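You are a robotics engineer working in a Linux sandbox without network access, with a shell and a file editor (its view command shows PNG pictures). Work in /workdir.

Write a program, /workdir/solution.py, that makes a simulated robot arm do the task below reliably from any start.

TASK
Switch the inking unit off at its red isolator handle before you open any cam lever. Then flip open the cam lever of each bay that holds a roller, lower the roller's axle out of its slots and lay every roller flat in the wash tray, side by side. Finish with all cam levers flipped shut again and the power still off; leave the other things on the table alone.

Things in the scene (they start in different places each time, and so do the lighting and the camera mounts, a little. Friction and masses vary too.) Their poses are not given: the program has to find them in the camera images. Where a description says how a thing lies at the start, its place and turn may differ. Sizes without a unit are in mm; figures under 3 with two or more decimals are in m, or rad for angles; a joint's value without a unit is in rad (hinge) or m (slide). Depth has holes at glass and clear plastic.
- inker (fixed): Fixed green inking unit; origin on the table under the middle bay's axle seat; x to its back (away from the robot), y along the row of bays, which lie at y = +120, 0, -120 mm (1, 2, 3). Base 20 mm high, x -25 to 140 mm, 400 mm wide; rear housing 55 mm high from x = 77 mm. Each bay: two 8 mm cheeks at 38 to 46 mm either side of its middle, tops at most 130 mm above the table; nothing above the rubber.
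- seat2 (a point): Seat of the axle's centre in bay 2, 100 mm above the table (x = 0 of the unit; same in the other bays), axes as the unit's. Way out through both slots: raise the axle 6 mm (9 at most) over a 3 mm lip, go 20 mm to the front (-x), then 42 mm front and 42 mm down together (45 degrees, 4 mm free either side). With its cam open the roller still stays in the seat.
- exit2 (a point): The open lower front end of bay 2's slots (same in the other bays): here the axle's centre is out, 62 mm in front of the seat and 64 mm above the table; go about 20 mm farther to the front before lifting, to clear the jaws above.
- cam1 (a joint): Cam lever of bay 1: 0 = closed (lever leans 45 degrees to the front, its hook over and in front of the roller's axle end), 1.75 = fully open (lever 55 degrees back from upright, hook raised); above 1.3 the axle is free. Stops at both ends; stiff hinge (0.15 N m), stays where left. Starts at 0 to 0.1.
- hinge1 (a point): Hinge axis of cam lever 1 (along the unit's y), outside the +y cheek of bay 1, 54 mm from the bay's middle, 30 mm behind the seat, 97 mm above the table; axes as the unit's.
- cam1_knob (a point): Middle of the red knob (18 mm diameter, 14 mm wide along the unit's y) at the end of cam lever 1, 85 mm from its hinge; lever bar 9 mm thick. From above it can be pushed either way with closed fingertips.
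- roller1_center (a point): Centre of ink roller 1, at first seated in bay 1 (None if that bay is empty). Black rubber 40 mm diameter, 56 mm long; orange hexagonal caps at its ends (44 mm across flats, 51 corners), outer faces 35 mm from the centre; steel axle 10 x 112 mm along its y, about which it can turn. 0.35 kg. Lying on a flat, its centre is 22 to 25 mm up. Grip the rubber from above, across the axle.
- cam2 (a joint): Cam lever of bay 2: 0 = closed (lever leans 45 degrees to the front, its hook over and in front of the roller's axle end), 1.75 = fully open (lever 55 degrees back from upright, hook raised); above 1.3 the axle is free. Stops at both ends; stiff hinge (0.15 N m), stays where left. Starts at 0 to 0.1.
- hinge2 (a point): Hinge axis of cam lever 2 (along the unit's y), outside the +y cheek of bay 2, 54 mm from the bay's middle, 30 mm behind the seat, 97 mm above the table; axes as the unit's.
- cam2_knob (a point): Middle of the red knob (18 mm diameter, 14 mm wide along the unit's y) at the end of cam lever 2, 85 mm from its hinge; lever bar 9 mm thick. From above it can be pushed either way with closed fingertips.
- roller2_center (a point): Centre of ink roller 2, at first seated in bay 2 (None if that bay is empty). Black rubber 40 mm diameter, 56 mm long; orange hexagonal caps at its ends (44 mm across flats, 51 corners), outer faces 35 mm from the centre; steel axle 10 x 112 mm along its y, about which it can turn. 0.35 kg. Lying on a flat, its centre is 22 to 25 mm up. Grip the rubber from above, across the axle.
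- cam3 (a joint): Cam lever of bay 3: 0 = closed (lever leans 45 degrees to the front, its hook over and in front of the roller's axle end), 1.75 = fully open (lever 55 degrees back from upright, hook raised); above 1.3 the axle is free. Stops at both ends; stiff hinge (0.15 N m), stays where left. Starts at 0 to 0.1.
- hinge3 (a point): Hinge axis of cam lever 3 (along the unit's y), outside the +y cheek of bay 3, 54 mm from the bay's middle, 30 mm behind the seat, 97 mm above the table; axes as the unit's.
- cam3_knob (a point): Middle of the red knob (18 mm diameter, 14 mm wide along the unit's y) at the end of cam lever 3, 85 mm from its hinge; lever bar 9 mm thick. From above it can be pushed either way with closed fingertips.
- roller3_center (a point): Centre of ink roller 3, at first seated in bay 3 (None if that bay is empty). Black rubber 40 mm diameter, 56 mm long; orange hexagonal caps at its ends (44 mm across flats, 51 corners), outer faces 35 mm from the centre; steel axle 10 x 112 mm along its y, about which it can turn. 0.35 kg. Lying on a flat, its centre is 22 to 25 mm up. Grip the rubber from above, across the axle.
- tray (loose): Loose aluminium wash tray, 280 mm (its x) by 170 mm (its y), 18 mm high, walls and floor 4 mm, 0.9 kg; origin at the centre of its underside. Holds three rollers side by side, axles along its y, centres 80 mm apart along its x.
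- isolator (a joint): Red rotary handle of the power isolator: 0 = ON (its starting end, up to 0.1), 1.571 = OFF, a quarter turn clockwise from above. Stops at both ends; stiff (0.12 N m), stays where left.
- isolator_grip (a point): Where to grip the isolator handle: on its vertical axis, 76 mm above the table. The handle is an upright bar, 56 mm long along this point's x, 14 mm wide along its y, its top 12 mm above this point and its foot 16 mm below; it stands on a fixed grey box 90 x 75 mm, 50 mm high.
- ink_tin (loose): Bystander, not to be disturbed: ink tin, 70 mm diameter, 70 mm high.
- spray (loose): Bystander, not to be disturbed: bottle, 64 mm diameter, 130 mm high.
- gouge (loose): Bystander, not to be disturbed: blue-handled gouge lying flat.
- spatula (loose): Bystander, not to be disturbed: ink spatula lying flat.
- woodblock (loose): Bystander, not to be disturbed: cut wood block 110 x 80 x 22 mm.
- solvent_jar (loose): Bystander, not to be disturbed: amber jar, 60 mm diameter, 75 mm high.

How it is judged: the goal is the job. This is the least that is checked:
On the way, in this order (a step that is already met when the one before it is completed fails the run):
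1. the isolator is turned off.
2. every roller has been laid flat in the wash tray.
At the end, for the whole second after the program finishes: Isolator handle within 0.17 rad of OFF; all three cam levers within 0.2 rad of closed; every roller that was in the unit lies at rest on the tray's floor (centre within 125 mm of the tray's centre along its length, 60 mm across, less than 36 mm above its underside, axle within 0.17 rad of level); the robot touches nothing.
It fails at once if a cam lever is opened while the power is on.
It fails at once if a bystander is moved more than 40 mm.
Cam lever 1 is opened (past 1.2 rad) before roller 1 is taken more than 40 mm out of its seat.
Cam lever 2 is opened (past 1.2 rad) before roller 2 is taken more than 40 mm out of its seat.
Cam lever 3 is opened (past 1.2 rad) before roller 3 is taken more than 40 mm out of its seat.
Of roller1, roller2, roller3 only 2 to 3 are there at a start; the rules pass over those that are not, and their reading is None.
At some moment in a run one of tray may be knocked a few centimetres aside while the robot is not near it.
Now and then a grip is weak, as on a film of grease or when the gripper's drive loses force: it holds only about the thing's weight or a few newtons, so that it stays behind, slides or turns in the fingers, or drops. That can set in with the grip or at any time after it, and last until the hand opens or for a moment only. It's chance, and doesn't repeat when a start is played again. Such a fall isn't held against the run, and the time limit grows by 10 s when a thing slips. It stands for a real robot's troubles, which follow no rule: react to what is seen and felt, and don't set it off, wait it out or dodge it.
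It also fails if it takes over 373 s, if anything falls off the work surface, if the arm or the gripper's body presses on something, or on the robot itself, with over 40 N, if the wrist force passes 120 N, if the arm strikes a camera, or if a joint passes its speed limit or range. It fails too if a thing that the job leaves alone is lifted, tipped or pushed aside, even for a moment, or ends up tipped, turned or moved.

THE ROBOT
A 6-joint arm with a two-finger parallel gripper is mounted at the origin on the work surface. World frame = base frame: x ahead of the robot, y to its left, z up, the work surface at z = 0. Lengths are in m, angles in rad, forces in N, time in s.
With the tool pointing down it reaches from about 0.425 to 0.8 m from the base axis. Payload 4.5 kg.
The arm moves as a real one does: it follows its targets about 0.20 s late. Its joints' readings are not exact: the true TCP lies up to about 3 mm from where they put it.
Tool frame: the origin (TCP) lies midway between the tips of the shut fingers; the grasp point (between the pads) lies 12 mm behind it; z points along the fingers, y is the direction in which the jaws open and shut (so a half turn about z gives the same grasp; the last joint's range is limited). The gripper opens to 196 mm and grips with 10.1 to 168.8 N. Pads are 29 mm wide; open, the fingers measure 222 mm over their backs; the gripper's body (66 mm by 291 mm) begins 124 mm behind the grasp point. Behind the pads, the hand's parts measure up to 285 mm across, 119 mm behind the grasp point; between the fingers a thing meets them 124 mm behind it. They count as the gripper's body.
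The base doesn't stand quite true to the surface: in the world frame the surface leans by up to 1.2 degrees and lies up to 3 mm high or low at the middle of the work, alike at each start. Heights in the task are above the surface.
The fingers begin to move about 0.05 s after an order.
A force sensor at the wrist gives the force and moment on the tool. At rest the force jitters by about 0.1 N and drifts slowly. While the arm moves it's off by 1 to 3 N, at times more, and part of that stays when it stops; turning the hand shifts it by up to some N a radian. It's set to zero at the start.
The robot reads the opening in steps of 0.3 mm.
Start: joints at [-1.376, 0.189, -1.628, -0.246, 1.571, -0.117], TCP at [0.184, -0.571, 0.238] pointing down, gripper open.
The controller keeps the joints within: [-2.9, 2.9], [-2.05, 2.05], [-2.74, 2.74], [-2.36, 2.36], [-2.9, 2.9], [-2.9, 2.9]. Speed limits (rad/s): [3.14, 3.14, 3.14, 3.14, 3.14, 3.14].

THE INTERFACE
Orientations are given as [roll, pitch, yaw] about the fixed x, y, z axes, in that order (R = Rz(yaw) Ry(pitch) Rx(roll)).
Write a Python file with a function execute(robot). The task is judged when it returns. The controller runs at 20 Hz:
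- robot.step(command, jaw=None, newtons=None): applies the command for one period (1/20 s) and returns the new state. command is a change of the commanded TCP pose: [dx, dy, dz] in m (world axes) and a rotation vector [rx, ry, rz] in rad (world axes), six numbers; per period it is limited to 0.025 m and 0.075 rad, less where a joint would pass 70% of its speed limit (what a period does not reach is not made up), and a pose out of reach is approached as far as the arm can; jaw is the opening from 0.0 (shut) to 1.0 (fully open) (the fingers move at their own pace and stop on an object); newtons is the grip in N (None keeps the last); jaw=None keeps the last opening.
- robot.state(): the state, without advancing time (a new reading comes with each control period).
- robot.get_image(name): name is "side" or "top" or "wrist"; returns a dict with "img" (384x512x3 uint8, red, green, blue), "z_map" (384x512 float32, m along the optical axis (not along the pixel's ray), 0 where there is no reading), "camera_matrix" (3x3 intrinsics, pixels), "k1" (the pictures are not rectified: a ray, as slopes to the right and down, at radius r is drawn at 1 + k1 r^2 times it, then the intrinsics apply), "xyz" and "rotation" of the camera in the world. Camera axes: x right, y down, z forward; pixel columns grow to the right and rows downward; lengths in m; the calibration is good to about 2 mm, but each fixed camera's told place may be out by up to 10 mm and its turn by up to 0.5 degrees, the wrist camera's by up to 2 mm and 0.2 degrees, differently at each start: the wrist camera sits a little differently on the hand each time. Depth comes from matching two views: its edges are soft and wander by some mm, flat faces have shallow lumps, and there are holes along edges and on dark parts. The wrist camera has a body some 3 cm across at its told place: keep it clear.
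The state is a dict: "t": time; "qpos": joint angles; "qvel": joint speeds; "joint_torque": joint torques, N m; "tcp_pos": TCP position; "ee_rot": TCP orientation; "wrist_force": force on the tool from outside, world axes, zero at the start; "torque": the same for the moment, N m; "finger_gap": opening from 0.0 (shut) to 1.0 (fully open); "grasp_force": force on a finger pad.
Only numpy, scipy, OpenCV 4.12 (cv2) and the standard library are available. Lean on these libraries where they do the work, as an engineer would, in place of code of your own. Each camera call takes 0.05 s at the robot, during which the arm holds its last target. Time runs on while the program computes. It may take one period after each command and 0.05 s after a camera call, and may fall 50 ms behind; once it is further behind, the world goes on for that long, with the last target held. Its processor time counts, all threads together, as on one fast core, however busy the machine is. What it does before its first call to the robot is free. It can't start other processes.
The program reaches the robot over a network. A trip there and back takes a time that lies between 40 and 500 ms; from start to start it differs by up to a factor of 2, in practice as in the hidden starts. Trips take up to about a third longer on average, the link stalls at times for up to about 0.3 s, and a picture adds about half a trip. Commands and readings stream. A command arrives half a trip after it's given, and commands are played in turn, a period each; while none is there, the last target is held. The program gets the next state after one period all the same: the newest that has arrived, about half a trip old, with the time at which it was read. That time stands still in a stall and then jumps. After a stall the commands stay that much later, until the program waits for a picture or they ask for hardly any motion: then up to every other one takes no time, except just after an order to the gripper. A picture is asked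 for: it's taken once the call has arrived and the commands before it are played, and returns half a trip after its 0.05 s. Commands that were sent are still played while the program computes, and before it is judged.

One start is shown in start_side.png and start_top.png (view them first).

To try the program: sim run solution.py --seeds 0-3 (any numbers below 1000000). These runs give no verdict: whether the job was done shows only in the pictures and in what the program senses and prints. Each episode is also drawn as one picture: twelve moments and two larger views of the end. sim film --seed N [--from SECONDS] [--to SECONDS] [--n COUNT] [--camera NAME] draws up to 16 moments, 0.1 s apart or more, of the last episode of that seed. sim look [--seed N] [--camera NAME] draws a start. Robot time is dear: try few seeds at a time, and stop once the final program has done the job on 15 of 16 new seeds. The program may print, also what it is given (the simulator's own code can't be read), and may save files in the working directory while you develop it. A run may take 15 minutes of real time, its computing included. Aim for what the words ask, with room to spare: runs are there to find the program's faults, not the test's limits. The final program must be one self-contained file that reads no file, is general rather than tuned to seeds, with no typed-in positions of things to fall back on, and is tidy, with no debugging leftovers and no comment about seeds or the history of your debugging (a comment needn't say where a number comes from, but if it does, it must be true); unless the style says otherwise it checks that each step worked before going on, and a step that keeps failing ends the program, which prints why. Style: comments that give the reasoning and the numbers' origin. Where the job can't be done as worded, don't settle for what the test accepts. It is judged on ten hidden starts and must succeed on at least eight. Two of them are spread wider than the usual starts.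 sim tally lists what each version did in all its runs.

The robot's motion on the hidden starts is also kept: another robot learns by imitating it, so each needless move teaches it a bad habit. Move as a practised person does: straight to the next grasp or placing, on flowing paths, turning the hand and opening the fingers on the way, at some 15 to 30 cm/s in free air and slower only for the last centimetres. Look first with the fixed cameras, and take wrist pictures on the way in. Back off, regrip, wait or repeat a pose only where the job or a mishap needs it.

View /workdir/start_side.png

View /workdir/start_top.png

```bash
cd /workdir; ls -la; sim --help; sim run --help; sim look --help; sim film --help; nproc; python -V
```

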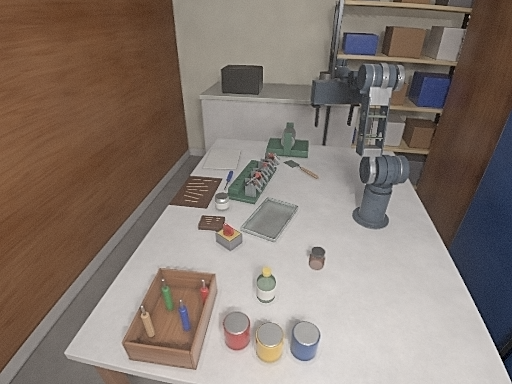

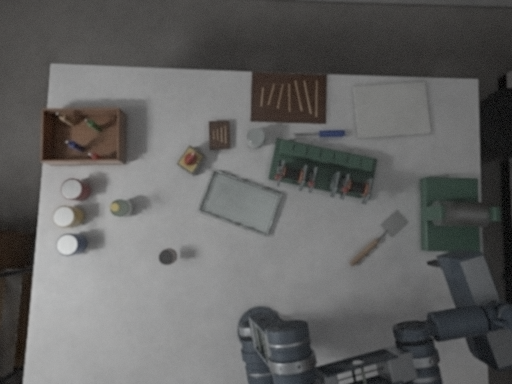

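```text
total 544
drwxr-xr-x  3 agent agent   4096 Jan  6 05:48 .
drwxr-xr-x 23 root  root    4096 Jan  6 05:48 ..
drwxr-xr-x  2 agent agent   4096 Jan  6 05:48 pics
-rw-r--r--  1 agent agent 295010 Jan  1  1970 start_side.png
-rw-r--r--  1 agent agent 245404 Jan  1  1970 start_top.png
usage: sim [-h] {run,look,film,tally} ...

positional arguments:
  {run,look,film,tally}

options:
  -h, --help            show this help message and exit
usage: sim run [-h] [--seeds SEEDS] [--film] program

positional arguments:
  program

options:
  -h, --help     show this help message and exit
  --seeds SEEDS
  --film
usage: sim look [-h] [--seed SEED] [--camera CAMERA]

options:
  -h, --help       show this help message and exit
  --seed SEED
  --camera CAMERA
usage: sim film [-h] [--seed SEED] [--from START] [--to STOP] [--n N]
                [--camera CAMERA]

options:
  -h, --help       show this help message and exit
  --seed SEED
  --from START
  --to STOP
  --n N
  --camera CAMERA
4
Python 3.13.15
```

```bash
cd /workdir; mkdir -p data; cat > cap.py <<'E'
import pickle, time, numpy as np
def execute(robot):
    d={'s':robot.state()}
    for n in ('top','side','wrist'):
        d[n]=robot.get_image(n); print(n,robot.state()['t'])
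    d['top2']=robot.get_image('top')
    print(d['s'])
    for n in ('top','side','wrist'):
        print({k:v for k,v in d[n].items() if k not in('img','z_map')})
    pickle.dump(d,open('/workdir/data/cap_%d.pkl'%(time.time()*1000),'wb'))
E
sim run cap.py --seeds 0-5; ls data pics; sim tally; python -c "import matplotlib"
```

```text
seed 0: ran (2.15 s)
  peaks (forces smoothed over 0.04 s; joint_speed as a share of its limit): {'wrist_N': 0.03, 'joint_speed': 0.0}
  printed:
    top 0.1583
    side 0.3667
    wrist 0.5917
    {'t': 0.0, 'qpos': array([-1.3760108 ,  0.18927197, -1.62801139, -0.24561279,  1.57079509,
           -0.11702143]), 'qvel': array([ 6.36474963e-04, -2.26731317e-04, -6.74482747e-04, -9.56701454e-04,
           -1.23790945e-03,  8.51848002e-06]), 'joint_torque': array([ 2.62404791e-01, -3.68508003e+01,  3.15258958e+01, -8.26595626e+00,
            3.46214517e-02,  4.42405300e-03]), 'tcp_pos': array([ 0.18404572, -0.57092314,  0.23811474]), 'ee_rot': array([-3.14149181e+00,  8.68408738e-04, -1.25898933e+00]), 'wrist_force': array([0., 0., 0.]), 'torque': array([-2.93480876e-05, -4.12936968e-04,  2.49789866e-04]), 'grasp_force': 0.0, 'finger_gap': 1.0006106870229006}
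    {'camera_matrix': array([[411.18428279,   0.        , 253.48301429],
           [  0.        , 411.18428279, 186.54868541],
           [  0.        ,   0.        ,   1.        ]]), 'k1': 0.03143854325041885, 'xyz': array([0.4008287 , 0.03384801, 1.57941673]), 'rotation': array([-3.04044379,  0.01047727, -1.58103693])}
    {'camera_matrix': array([[291.43247995,   0.        , 255.55798388],
           [  0.        , 291.43247995, 193.57727848],
           [  0.        ,   0.        ,   1.        ]]), 'k1': -0.0749792306132125, 'xyz': array([0.37718513, 1.1658939 , 0.82570562]), 'rotation': array([-2.13672574, -0.02930633, -2.97071398])}
    {'camera_matrix': array([[362.16109854,   0.        , 259.78709181],
           [  0.        , 362.16109854, 195.21827844],
           [  0.        ,   0.        ,   1.        ]]), 'k1': -0.06849076025345482, 'xyz': array([ 0.22925513, -0.63425111,  0.48240875]), 'rotation': array([ 2.92681543e+00, -1.48957860e-04, -2.82931761e+00])}
seed 1: ran (2.28 s)
  peaks (forces smoothed over 0.04 s; joint_speed as a share of its limit): {'wrist_N': 0.03, 'joint_speed': 0.0}
  printed:
    top 0.1833
    side 0.4333
    wrist 0.675
    {'t': 0.0, 'qpos': array([-1.37600087,  0.18928107, -1.62802524, -0.24562268,  1.5707979 ,
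           -0.11699515]), 'qvel': array([-0.00012402,  0.00030937, -0.00051228, -0.00054477,  0.00087832,
            0.00096809]), 'joint_torque': array([ 2.64764116e-01, -3.68650672e+01,  3.15312806e+01, -8.26434052e+00,
            4.66440427e-02,  1.02037520e-02]), 'tcp_pos': array([ 0.18405178, -0.57091863,  0.23810426]), 'ee_rot': array([-3.14148752e+00,  8.81065275e-04, -1.25900568e+00]), 'wrist_force': array([0., 0., 0.]), 'torque': array([0.00478617, 0.0031906 , 0.00180348]), 'grasp_force': 0.0, 'finger_gap': 1.0006106870229006}
    {'camera_matrix': array([[411.18428279,   0.        , 253.48301429],
           [  0.        , 411.18428279, 186.54868541],
           [  0.        ,   0.        ,   1.        ]]), 'k1': 0.03143854325041885, 'xyz': array([0.37859096, 0.04572449, 1.59770276]), 'rotation': array([-3.03327096,  0.01793999, -1.59086631])}
    {'camera_matrix': array([[291.43247995,   0.        , 255.55798388],
           [  0.        , 291.43247995, 193.57727848],
           [  0.        ,   0.        ,   1.        ]]), 'k1': -0.0749792306132125, 'xyz': array([0.37704183, 1.17963638, 0.84076496]), 'rotation': array([-2.1407619 ,  0.00718848, -2.9985888 ])}
    {'camera_matrix': array([[362.16109854,   0.        , 259.78709181],
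           [  0.        , 362.16109854, 195.21827844],
           [  0.        ,   0.        ,   1.        ]]), 'k1': -0.06849076025345482, 'xyz': array([ 0.22925697, -0.63425076,  0.48240815]), 'rotation': array([ 2.92681550e+00, -1.48629532e-04, -2.82931748e+00])}
seed 2: ran (2.55 s)
  peaks (forces smoothed over 0.04 s; joint_speed as a share of its limit): {'wrist_N': 0.03, 'joint_speed': 0.0}
  printed:
    top 0.225
    side 0.5417
    wrist 0.8583
    {'t': 0.0, 'qpos': array([-1.3759875 ,  0.18928141, -1.62801885, -0.24561372,  1.57078709,
           -0.11698718]), 'qvel': array([-0.00026117, -0.00037726,  0.00112617, -0.00010221,  0.00034545,
           -0.00080013]), 'joint_torque': array([ 2.62443876e-01, -3.68746575e+01,  3.15254706e+01, -8.26617315e+00,
            3.56086677e-02, -7.76496458e-03]), 'tcp_pos': array([ 0.18405598, -0.5709165 ,  0.2381054 ]), 'ee_rot': array([-3.14149792e+00,  8.85220807e-04, -1.25900027e+00]), 'wrist_force': array([0., 0., 0.]), 'torque': array([-7.34732052e-05,  6.95326555e-04,  5.24341202e-04]), 'grasp_force': 0.0, 'finger_gap': 1.0006106870229006}
    {'camera_matrix': array([[411.18428279,   0.        , 253.48301429],
           [  0.        , 411.18428279, 186.54868541],
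           [  0.        ,   0.        ,   1.        ]]), 'k1': 0.03143854325041885, 'xyz': array([0.39364335, 0.06065553, 1.60747329]), 'rotation': array([-3.03395087, -0.00835798, -1.55672751])}
    {'camera_matrix': array([[291.43247995,   0.        , 255.55798388],
           [  0.        , 291.43247995, 193.57727848],
           [  0.        ,   0.        ,   1.        ]]), 'k1': -0.0749792306132125, 'xyz': array([0.37469003, 1.18577534, 0.86333008]), 'rotation': array([-2.1484992 , -0.01021893, -2.96609679])}
    {'camera_matrix': array([[362.16109854,   0.        , 259.78709181],
           [  0.        , 362.16109854, 195.21827844],
           [  0.        ,   0.        ,   1.        ]]), 'k1': -0.06849076025345482, 'xyz': array([ 0.22925304, -0.63425136,  0.48241002]), 'rotation': array([ 2.92681531e+00, -1.49071257e-04, -2.82931746e+00])}
seed 3: ran (2.18 s)
  peaks (forces smoothed over 0.04 s; joint_speed as a share of its limit): {'wrist_N': 0.03, 'joint_speed': 0.0}
  printed:
    top 0.1667
    side 0.375
    wrist 0.6
    {'t': 0.0, 'qpos': array([-1.37599713,  0.18927963, -1.62802878, -0.24561484,  1.57081127,
           -0.11700038]), 'qvel': array([-0.00044228,  0.00066498,  0.00054718,  0.00011671, -0.00053818,
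           -0.00054187]), 'joint_torque': array([ 2.53337845e-01, -3.68907702e+01,  3.15230195e+01, -8.25396708e+00,
            4.07427292e-02, -1.48810100e-03]), 'tcp_pos': array([ 0.18405733, -0.57091336,  0.23810151]), 'ee_rot': array([-3.14147308e+00,  8.89355291e-04, -1.25899670e+00]), 'wrist_force': array([0., 0., 0.]), 'torque': array([-0.00376789,  0.00059016,  0.00287236]), 'grasp_force': 0.0, 'finger_gap': 1.0006106870229006}
    {'camera_matrix': array([[411.18428279,   0.        , 253.48301429],
           [  0.        , 411.18428279, 186.54868541],
           [  0.        ,   0.        ,   1.        ]]), 'k1': 0.03143854325041885, 'xyz': array([0.4062064 , 0.04410746, 1.60720164]), 'rotation': array([-3.05971029,  0.01444165, -1.54740567])}
    {'camera_matrix': array([[291.43247995,   0.        , 255.55798388],
           [  0.        , 291.43247995, 193.57727848],
           [  0.        ,   0.        ,   1.        ]]), 'k1': -0.0749792306132125, 'xyz': array([0.35667635, 1.19355012, 0.82884762]), 'rotation': array([-2.10628226, -0.01780046, -2.97809251])}
    {'camera_matrix': array([[362.16109854,   0.        , 259.78709181],
           [  0.        , 362.16109854, 195.21827844],
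           [  0.        ,   0.        ,   1.        ]]), 'k1': -0.06849076025345482, 'xyz': array([ 0.22925449, -0.63425167,  0.48240785]), 'rotation': array([ 2.92681521e+00, -1.49269085e-04, -2.82931719e+00])}
seed 4: ran (2.58 s)
  peaks (forces smoothed over 0.04 s; joint_speed as a share of its limit): {'wrist_N': 0.03, 'joint_speed': 0.0}
  printed:
    top 0.2333
    side 0.5583
    wrist 0.8667
    {'t': 0.0, 'qpos': array([-1.37599853,  0.18928149, -1.62802166, -0.24560688,  1.57079997,
           -0.11700106]), 'qvel': array([-3.36556626e-05,  3.75923360e-04,  1.14022531e-04, -9.89888679e-04,
           -8.28509331e-04,  2.70117482e-04]), 'joint_torque': array([ 2.60546478e-01, -3.68830990e+01,  3.15229708e+01, -8.26185863e+00,
            2.58787252e-02, -5.88154681e-03]), 'tcp_pos': array([ 0.18405306, -0.57091452,  0.23810235]), 'ee_rot': array([-3.14148398e+00,  8.93370133e-04, -1.25899742e+00]), 'wrist_force': array([0., 0., 0.]), 'torque': array([ 0.00066839, -0.00125012,  0.00584995]), 'grasp_force': 0.0, 'finger_gap': 1.0006106870229006}
    {'camera_matrix': array([[411.18428279,   0.        , 253.48301429],
           [  0.        , 411.18428279, 186.54868541],
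           [  0.        ,   0.        ,   1.        ]]), 'k1': 0.03143854325041885, 'xyz': array([0.3804858 , 0.03202316, 1.59916493]), 'rotation': array([-3.03089203,  0.02291691, -1.56165689])}
    {'camera_matrix': array([[291.43247995,   0.        , 255.55798388],
           [  0.        , 291.43247995, 193.57727848],
           [  0.        ,   0.        ,   1.        ]]), 'k1': -0.0749792306132125, 'xyz': array([0.3926617 , 1.15095202, 0.85490856]), 'rotation': array([-2.15289821, -0.01751422, -3.00958648])}
    {'camera_matrix': array([[362.16109854,   0.        , 259.78709181],
           [  0.        , 362.16109854, 195.21827844],
           [  0.        ,   0.        ,   1.        ]]), 'k1': -0.06849076025345482, 'xyz': array([ 0.22925908, -0.63425012,  0.48240773]), 'rotation': array([ 2.92681540e+00, -1.49112935e-04, -2.82931746e+00])}
seed 5: ran (2.58 s)
  peaks (forces smoothed over 0.04 s; joint_speed as a share of its limit): {'wrist_N': 0.03, 'joint_speed': 0.0}
  printed:
    top 0.225
    side 0.5417
    wrist 0.8667
    {'t': 0.0, 'qpos': array([-1.37599638,  0.18927096, -1.62802424, -0.24563   ,  1.57080186,
           -0.11701354]), 'qvel': array([ 3.85371447e-04,  1.27615009e-03, -1.09325291e-04, -1.48055753e-03,
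            1.80187646e-05, -8.77276129e-06]), 'joint_torque': array([ 2.61622647e-01, -3.69030394e+01,  3.15120734e+01, -8.25684404e+00,
            2.29586424e-02,  5.13735052e-03]), 'tcp_pos': array([ 0.18405615, -0.57092049,  0.23811245]), 'ee_rot': array([-3.14148572e+00,  8.62293072e-04, -1.25898280e+00]), 'wrist_force': array([0., 0., 0.]), 'torque': array([-0.00562993, -0.00198011, -0.00048031]), 'grasp_force': 0.0, 'finger_gap': 1.0006106870229006}
    {'camera_matrix': array([[411.18428279,   0.        , 253.48301429],
           [  0.        , 411.18428279, 186.54868541],
           [  0.        ,   0.        ,   1.        ]]), 'k1': 0.03143854325041885, 'xyz': array([0.39050778, 0.05637057, 1.58816953]), 'rotation': array([-3.04295355e+00, -1.71863946e-03, -1.58955777e+00])}
    {'camera_matrix': array([[291.43247995,   0.        , 255.55798388],
           [  0.        , 291.43247995, 193.57727848],
           [  0.        ,   0.        ,   1.        ]]), 'k1': -0.0749792306132125, 'xyz': array([0.35795871, 1.17584491, 0.84861472]), 'rotation': array([-2.12982549,  0.0145999 , -2.9887731 ])}
    {'camera_matrix': array([[362.16109854,   0.        , 259.78709181],
           [  0.        , 362.16109854, 195.21827844],
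           [  0.        ,   0.        ,   1.        ]]), 'k1': -0.06849076025345482, 'xyz': array([ 0.22925171, -0.63425179,  0.48241029]), 'rotation': array([ 2.92681540e+00, -1.49112935e-04, -2.82931746e+00])}
6 run
data:
cap_1799214524460.pkl
cap_1799214524899.pkl
cap_1799214524938.pkl
cap_1799214525274.pkl
cap_1799214529444.pkl
cap_1799214529471.pkl

pics:
version 1, cap.py: 6 runs, on seeds 0-5; peak wrist force 0 N, highest fall 0 mm, largest shift of a thing to be left alone 0 mm
The program as it stands hasn't run.
Traceback (most recent call last):
  File "<string>", line 1, in <module>
    import matplotlib
ModuleNotFoundError: No module named 'matplotlib'
```

```bash
cd /workdir; cat > lib.py <<'E'
import pickle,glob,numpy as np,cv2
from scipy.spatial.transform import Rotation as Rot
def cloud(im):
    K=im['camera_matrix'];v,u=np.mgrid[:384,:512]
    x=(u-K[0,2])/K[0,0];y=(v-K[1,2])/K[1,1];a,b=x,y
    for _ in range(8):
        s=1+im['k1']*(a*a+b*b);a,b=x/s,y/s
    z=im['z_map'];R=Rot.from_euler('xyz',im['rotation']).as_matrix()
    return np.stack([a*z,b*z,z],-1)@R.T+im['xyz']
def hmap(im,lo=-0.02,hi=0.18):
    P=cloud(im);h=cv2.applyColorMap(np.clip((P[...,2]-lo)/(hi-lo)*255,0,255).astype('u1'),cv2.COLORMAP_TURBO);h[im['z_map']==0]=0;return h
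E
python - <<'E'
from lib import *
D=[pickle.load(open(f,'rb')) for f in sorted(glob.glob('data/cap*'))]
c=lambda a:cv2.resize(a[50:300,110:440],None,fx=2,fy=2,interpolation=cv2.INTER_CUBIC)
cv2.imwrite('a.png',np.vstack([np.hstack([c(d['top']['img'][...,::-1]) for d in D[i:i+3]]) for i in (0,3)]))
cv2.imwrite('b.png',np.vstack([np.hstack([c(hmap(d['top'])) for d in D[i:i+3]]) for i in (0,3)]))
d=D[0]
cv2.imwrite('c.png',np.vstack([np.hstack([d[n]['img'][...,::-1],hmap(d[n])]) for n in ('side','wrist')]))
s=d['s'];R=Rot.from_euler('xyz',s['ee_rot']).as_matrix();w=d['wrist']
print(R.T@(w['xyz']-s['tcp_pos']));print(R.T@Rot.from_euler('xyz',w['rotation']).as_matrix())
E
```

View /workdir/a.png

View /workdir/b.png

View /workdir/c.png

```text
[ 0.07393064 -0.02362337 -0.24436664]
[[ 4.84389334e-04 -9.77211216e-01 -2.12268707e-01]
 [ 9.99999850e-01  4.19394277e-04  3.51217432e-04]
 [-2.54189333e-04 -2.12268846e-01  9.77211273e-01]]
```

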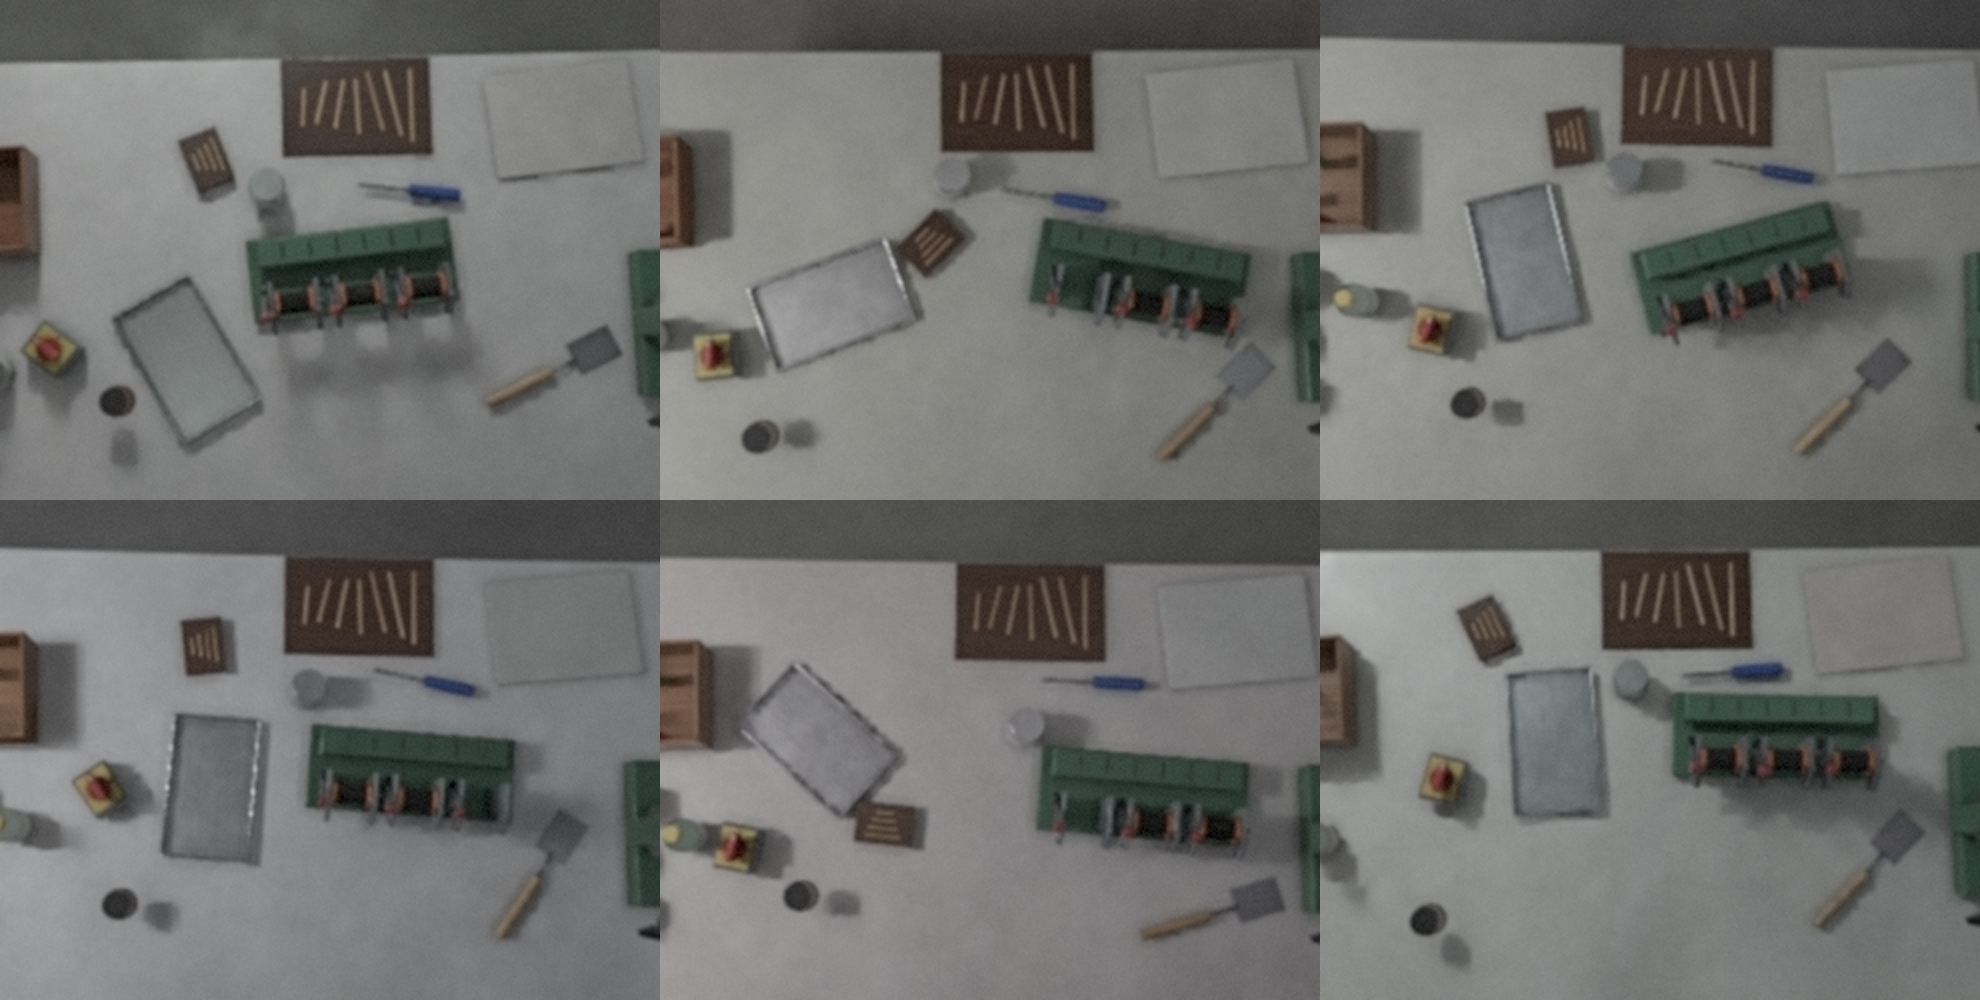

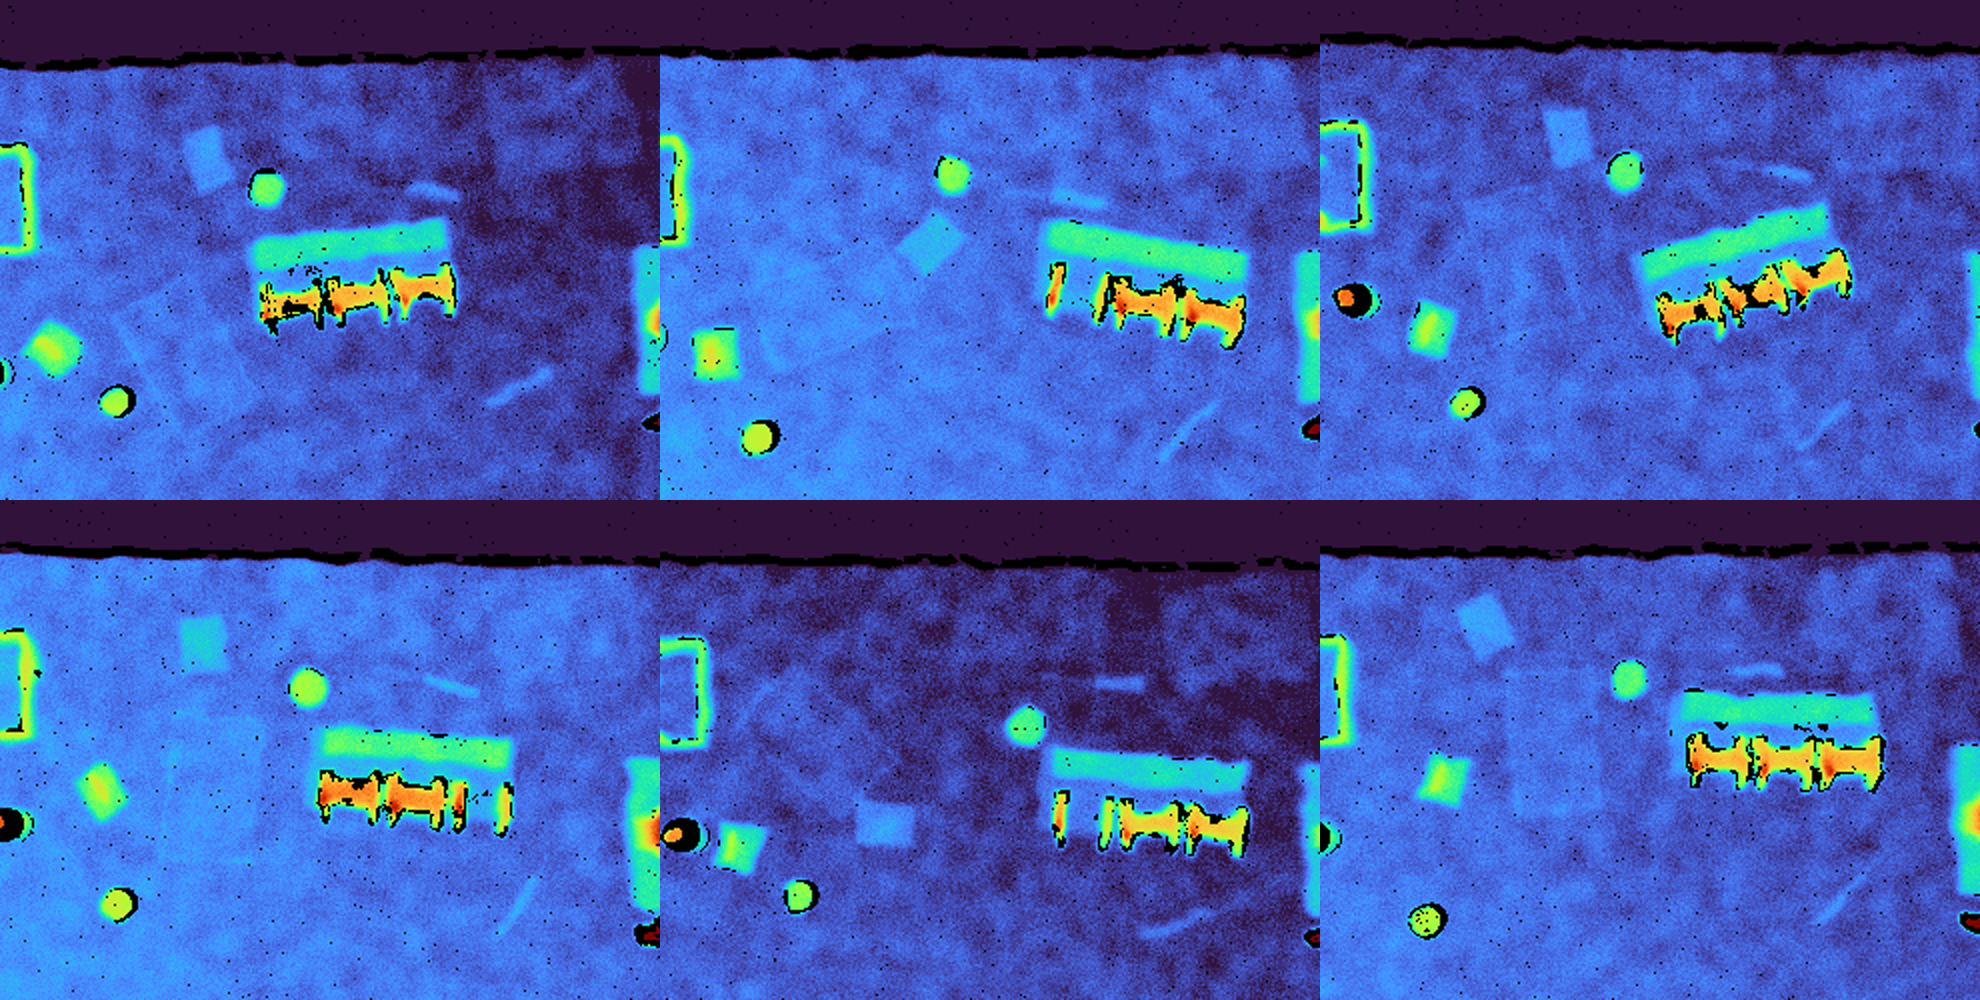

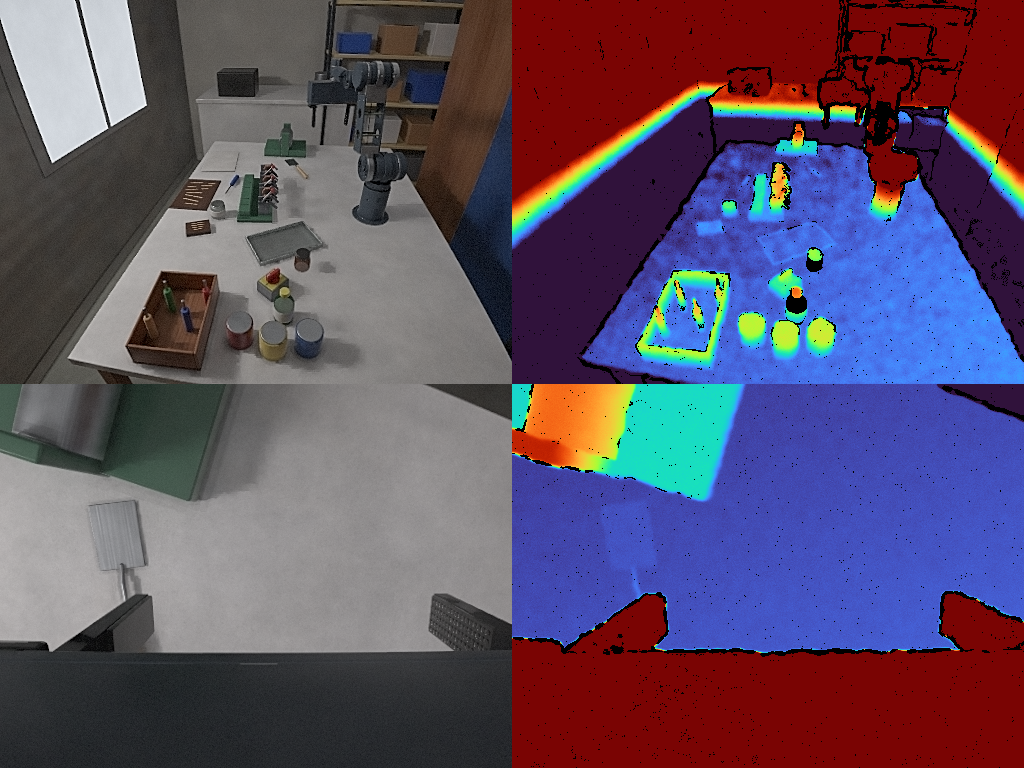

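```bash
cd /workdir; cat > p1.py <<'E'
import numpy as np, cv2
from scipy.spatial.transform import Rotation
from scipy import ndimage, optimize

class View:
    _rays = {}
    def __init__(self, shot):
        self.rgb, self.depth = shot["img"], shot["z_map"]
        self.K, self.k1 = np.asarray(shot["camera_matrix"]), shot["k1"]
        self.pos = np.asarray(shot["xyz"], float)
        self.R = Rotation.from_euler("xyz", shot["rotation"]).as_matrix()
        key = (self.K.tobytes(), self.k1)
        if key not in self._rays:
            v, u = np.indices(self.depth.shape, dtype=np.float32)
            xy = cv2.undistortPoints(np.dstack([u, v]).reshape(-1, 1, 2), self.K, np.array([self.k1, 0, 0, 0]))
            self._rays[key] = np.dstack([xy.reshape(*u.shape, 2), np.ones_like(u)])
        self.rays = self._rays[key] @ self.R.T.astype(np.float32)
        self.points = self.rays * self.depth[..., None] + self.pos.astype(np.float32)
        self.valid = self.depth > 0
        self.hsv = cv2.cvtColor(cv2.GaussianBlur(self.rgb, (3, 3), 0.7), cv2.COLOR_RGB2HSV)
    def project(self, p):
        c = (p - self.pos) @ self.R
        xy = c[..., :2] / c[..., 2:]
        xy = xy * (1 + self.k1 * (xy ** 2).sum(-1, keepdims=True))
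        return xy * self.K[[0, 1], [0, 1]] + self.K[:2, 2]
def plane(v):
    p=v.points[::4,::4][v.valid[::4,::4]];r=np.hypot(p[:,0],p[:,1])
    p=p[(abs(p[:,2])<0.05)&(r<0.95)&(p[:,0]>0.1)];A=np.c_[p[:,:2],np.ones(len(p))];c=np.array([0,0,np.median(p[:,2])])
    for t in (.02,.012,.008,.005,.004):
        m=abs(A@c-p[:,2])<t;c=np.linalg.lstsq(A[m],p[m,2],rcond=None)[0]
    return c
def rough(v):
    c=plane(v);P=v.points;h=P[...,2]-P[...,:2]@c[:2]-c[2];H,S,V=cv2.split(v.hsv);r=np.hypot(P[...,0],P[...,1])
    g=(H>50)&(H<90)&(S>60)&v.valid&(h>0.005)&(h<.08)
    n,l=cv2.connectedComponents(g.astype('u1'));best=None
    for i in range(1,n):
        if (l==i).sum()<500: continue
        (x,y),(a,b),t=cv2.minAreaRect(P[l==i][:,:2]);t=np.radians(t)
        if a>b:a,b,t=b,a,t+np.pi/2
        t=(t+np.pi/2)%np.pi-np.pi/2
        e=abs(b-.4)+abs(a-.165)
        if best is None or e<best[0]:best=(e,x-.0575*np.cos(t),y-.0575*np.sin(t),t,a,b)
    red=((H<8)|(H>170))&(S>110)&v.valid&(h>.05)&(h<.1)&(r<.85)
    yel=(H>18)&(H<38)&(S>80)&(h>.03)&(h<.075)
    n,l=cv2.connectedComponents(red.astype('u1'));k=max(range(1,n),key=lambda i:(cv2.dilate((l==i).astype('u1'),np.ones((11,11)))&yel).sum())
    return c,best,P[l==k].mean(0)
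E
python - <<'E'
from lib import *;from p1 import *
for f in sorted(glob.glob('data/cap*')):
    d=pickle.load(open(f,'rb'));v=View(d['top']);print(d['top']['xyz'].round(3),*[np.round(x,3) for x in rough(v)])
E
cat p1.py > ex1.py; cat >> ex1.py <<'E'
import pickle,time
def execute(robot):
    s=robot.state();log=[];D={'top':robot.get_image('top')};c,u,iso=rough(View(D['top']))
    cur=np.r_[s['tcp_pos'],s['ee_rot'][2]]
    def go(p,jaw=None,wait=8):
        nonlocal cur
        p=np.array(p,float);d=p-cur;n=int(max(np.linalg.norm(d[:3])/.28,abs(d[3])/1.2,.3)*1.57*20)+1
        for a in np.diff((1-np.cos(np.linspace(0,np.pi,n+1)))/2):
            cur=cur+a*d;log.append((cur,robot.step([*(a*d[:3]),0,0,a*d[3]],jaw)))
        for _ in range(wait):log.append((cur,robot.step([0]*6,jaw)))
    def U(x,y,z,t): return [u[1]+x*np.cos(u[3])-y*np.sin(u[3]),u[2]+x*np.sin(u[3])+y*np.cos(u[3]),z,u[3]+t]
    go(U(0,0.05,.27,-np.pi/2),.35,0);D['u0']=robot.get_image('wrist')
    go(cur,wait=3);D['u0b']=robot.get_image('wrist')
    go([(iso[0]+u[1])/2,(iso[1]+u[2])/2+.08,.24,-1.2]);D['t']=robot.get_image('wrist')
    go([iso[0],iso[1],.16,-.5]);D['i']=robot.get_image('wrist');D['top2']=robot.get_image('top');D['side']=robot.get_image('side')
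    go(cur+[0,0,.06,0],wait=0)
    go(U(-.06,.17,.21,-np.pi/2),0);D['u1']=robot.get_image('wrist')
    go(U(0,0,.20,-np.pi/2),.35);D['u2']=robot.get_image('wrist')
    D['log']=log
    pickle.dump(D,open('/workdir/data/ex_%d.pkl'%(D['top']['xyz'][0]*1e5),'wb'))
E
sim run ex1.py --seeds 0-3; ls data pics
```

```text
seed 0: stopped at 0.21 s: the program stopped with an error, or used up its computing time (0.21 s)
  peaks (forces smoothed over 0.04 s; joint_speed as a share of its limit): {'wrist_N': 0.02, 'joint_speed': 0.0}
  printed:
    Traceback (most recent call last):
      File "/workdir/ex1.py", line 49, in execute
        s=robot.state();log=[];D={'top':robot.get_image('top')};c,u,iso=rough(View(D['top']))
                                                                        ~~~~~^^^^^^^^^^^^^^^^
      File "/workdir/ex1.py", line 38, in rough
        (x,y),(a,b),t=cv2.minAreaRect(P[l==i][:,:2]);t=np.radians(t)
                      ~~~~~~~~~~~~~~~^^^^^^^^^^^^^^^
    cv2.error: OpenCV(4.12.0) /io/opencv/modules/imgproc/src/convhull.cpp:143: error: (-215:Assertion failed) total >= 0 && (depth == CV_32F || depth == CV_32S) in function 'convexHull'
seed 1: stopped at 0.25 s: the program stopped with an error, or used up its computing time (0.25 s)
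  peaks (forces smoothed over 0.04 s; joint_speed as a share of its limit): {'wrist_N': 0.02, 'joint_speed': 0.0}
  printed:
    Traceback (most recent call last):
      File "/workdir/ex1.py", line 49, in execute
        s=robot.state();log=[];D={'top':robot.get_image('top')};c,u,iso=rough(View(D['top']))
                                                                        ~~~~~^^^^^^^^^^^^^^^^
      File "/workdir/ex1.py", line 38, in rough
        (x,y),(a,b),t=cv2.minAreaRect(P[l==i][:,:2]);t=np.radians(t)
                      ~~~~~~~~~~~~~~~^^^^^^^^^^^^^^^
    cv2.error: OpenCV(4.12.0) /io/opencv/modules/imgproc/src/convhull.cpp:143: error: (-215:Assertion failed) total >= 0 && (depth == CV_32F || depth == CV_32S) in function 'convexHull'
seed 2: stopped at 0.31 s: the program stopped with an error, or used up its computing time (0.31 s)
  peaks (forces smoothed over 0.04 s; joint_speed as a share of its limit): {'wrist_N': 0.02, 'joint_speed': 0.0}
  printed:
    Traceback (most recent call last):
      File "/workdir/ex1.py", line 49, in execute
        s=robot.state();log=[];D={'top':robot.get_image('top')};c,u,iso=rough(View(D['top']))
                                                                        ~~~~~^^^^^^^^^^^^^^^^
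      File "/workdir/ex1.py", line 38, in rough
        (x,y),(a,b),t=cv2.minAreaRect(P[l==i][:,:2]);t=np.radians(t)
                      ~~~~~~~~~~~~~~~^^^^^^^^^^^^^^^
    cv2.error: OpenCV(4.12.0) /io/opencv/modules/imgproc/src/convhull.cpp:143: error: (-215:Assertion failed) total >= 0 && (depth == CV_32F || depth == CV_32S) in function 'convexHull'
seed 3: stopped at 0.22 s: the program stopped with an error, or used up its computing time (0.22 s)
  peaks (forces smoothed over 0.04 s; joint_speed as a share of its limit): {'wrist_N': 0.02, 'joint_speed': 0.0}
  printed:
    Traceback (most recent call last):
      File "/workdir/ex1.py", line 49, in execute
        s=robot.state();log=[];D={'top':robot.get_image('top')};c,u,iso=rough(View(D['top']))
                                                                        ~~~~~^^^^^^^^^^^^^^^^
      File "/workdir/ex1.py", line 38, in rough
        (x,y),(a,b),t=cv2.minAreaRect(P[l==i][:,:2]);t=np.radians(t)
                      ~~~~~~~~~~~~~~~^^^^^^^^^^^^^^^
    cv2.error: OpenCV(4.12.0) /io/opencv/modules/imgproc/src/convhull.cpp:143: error: (-215:Assertion failed) total >= 0 && (depth == CV_32F || depth == CV_32S) in function 'convexHull'
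4 run
data:
cap_1799214524460.pkl
cap_1799214524899.pkl
cap_1799214524938.pkl
cap_1799214525274.pkl
cap_1799214529444.pkl
cap_1799214529471.pkl

pics:
Traceback (most recent call last):
  File "<stdin>", line 3, in <module>
  File "/workdir/p1.py", line 38, in rough
    (x,y),(a,b),t=cv2.minAreaRect(P[l==i][:,:2]);t=np.radians(t)
                  ~~~~~~~~~~~~~~~^^^^^^^^^^^^^^^
cv2.error: OpenCV(4.12.0) /io/opencv/modules/imgproc/src/convhull.cpp:143: error: (-215:Assertion failed) total >= 0 && (depth == CV_32F || depth == CV_32S) in function 'convexHull'
```

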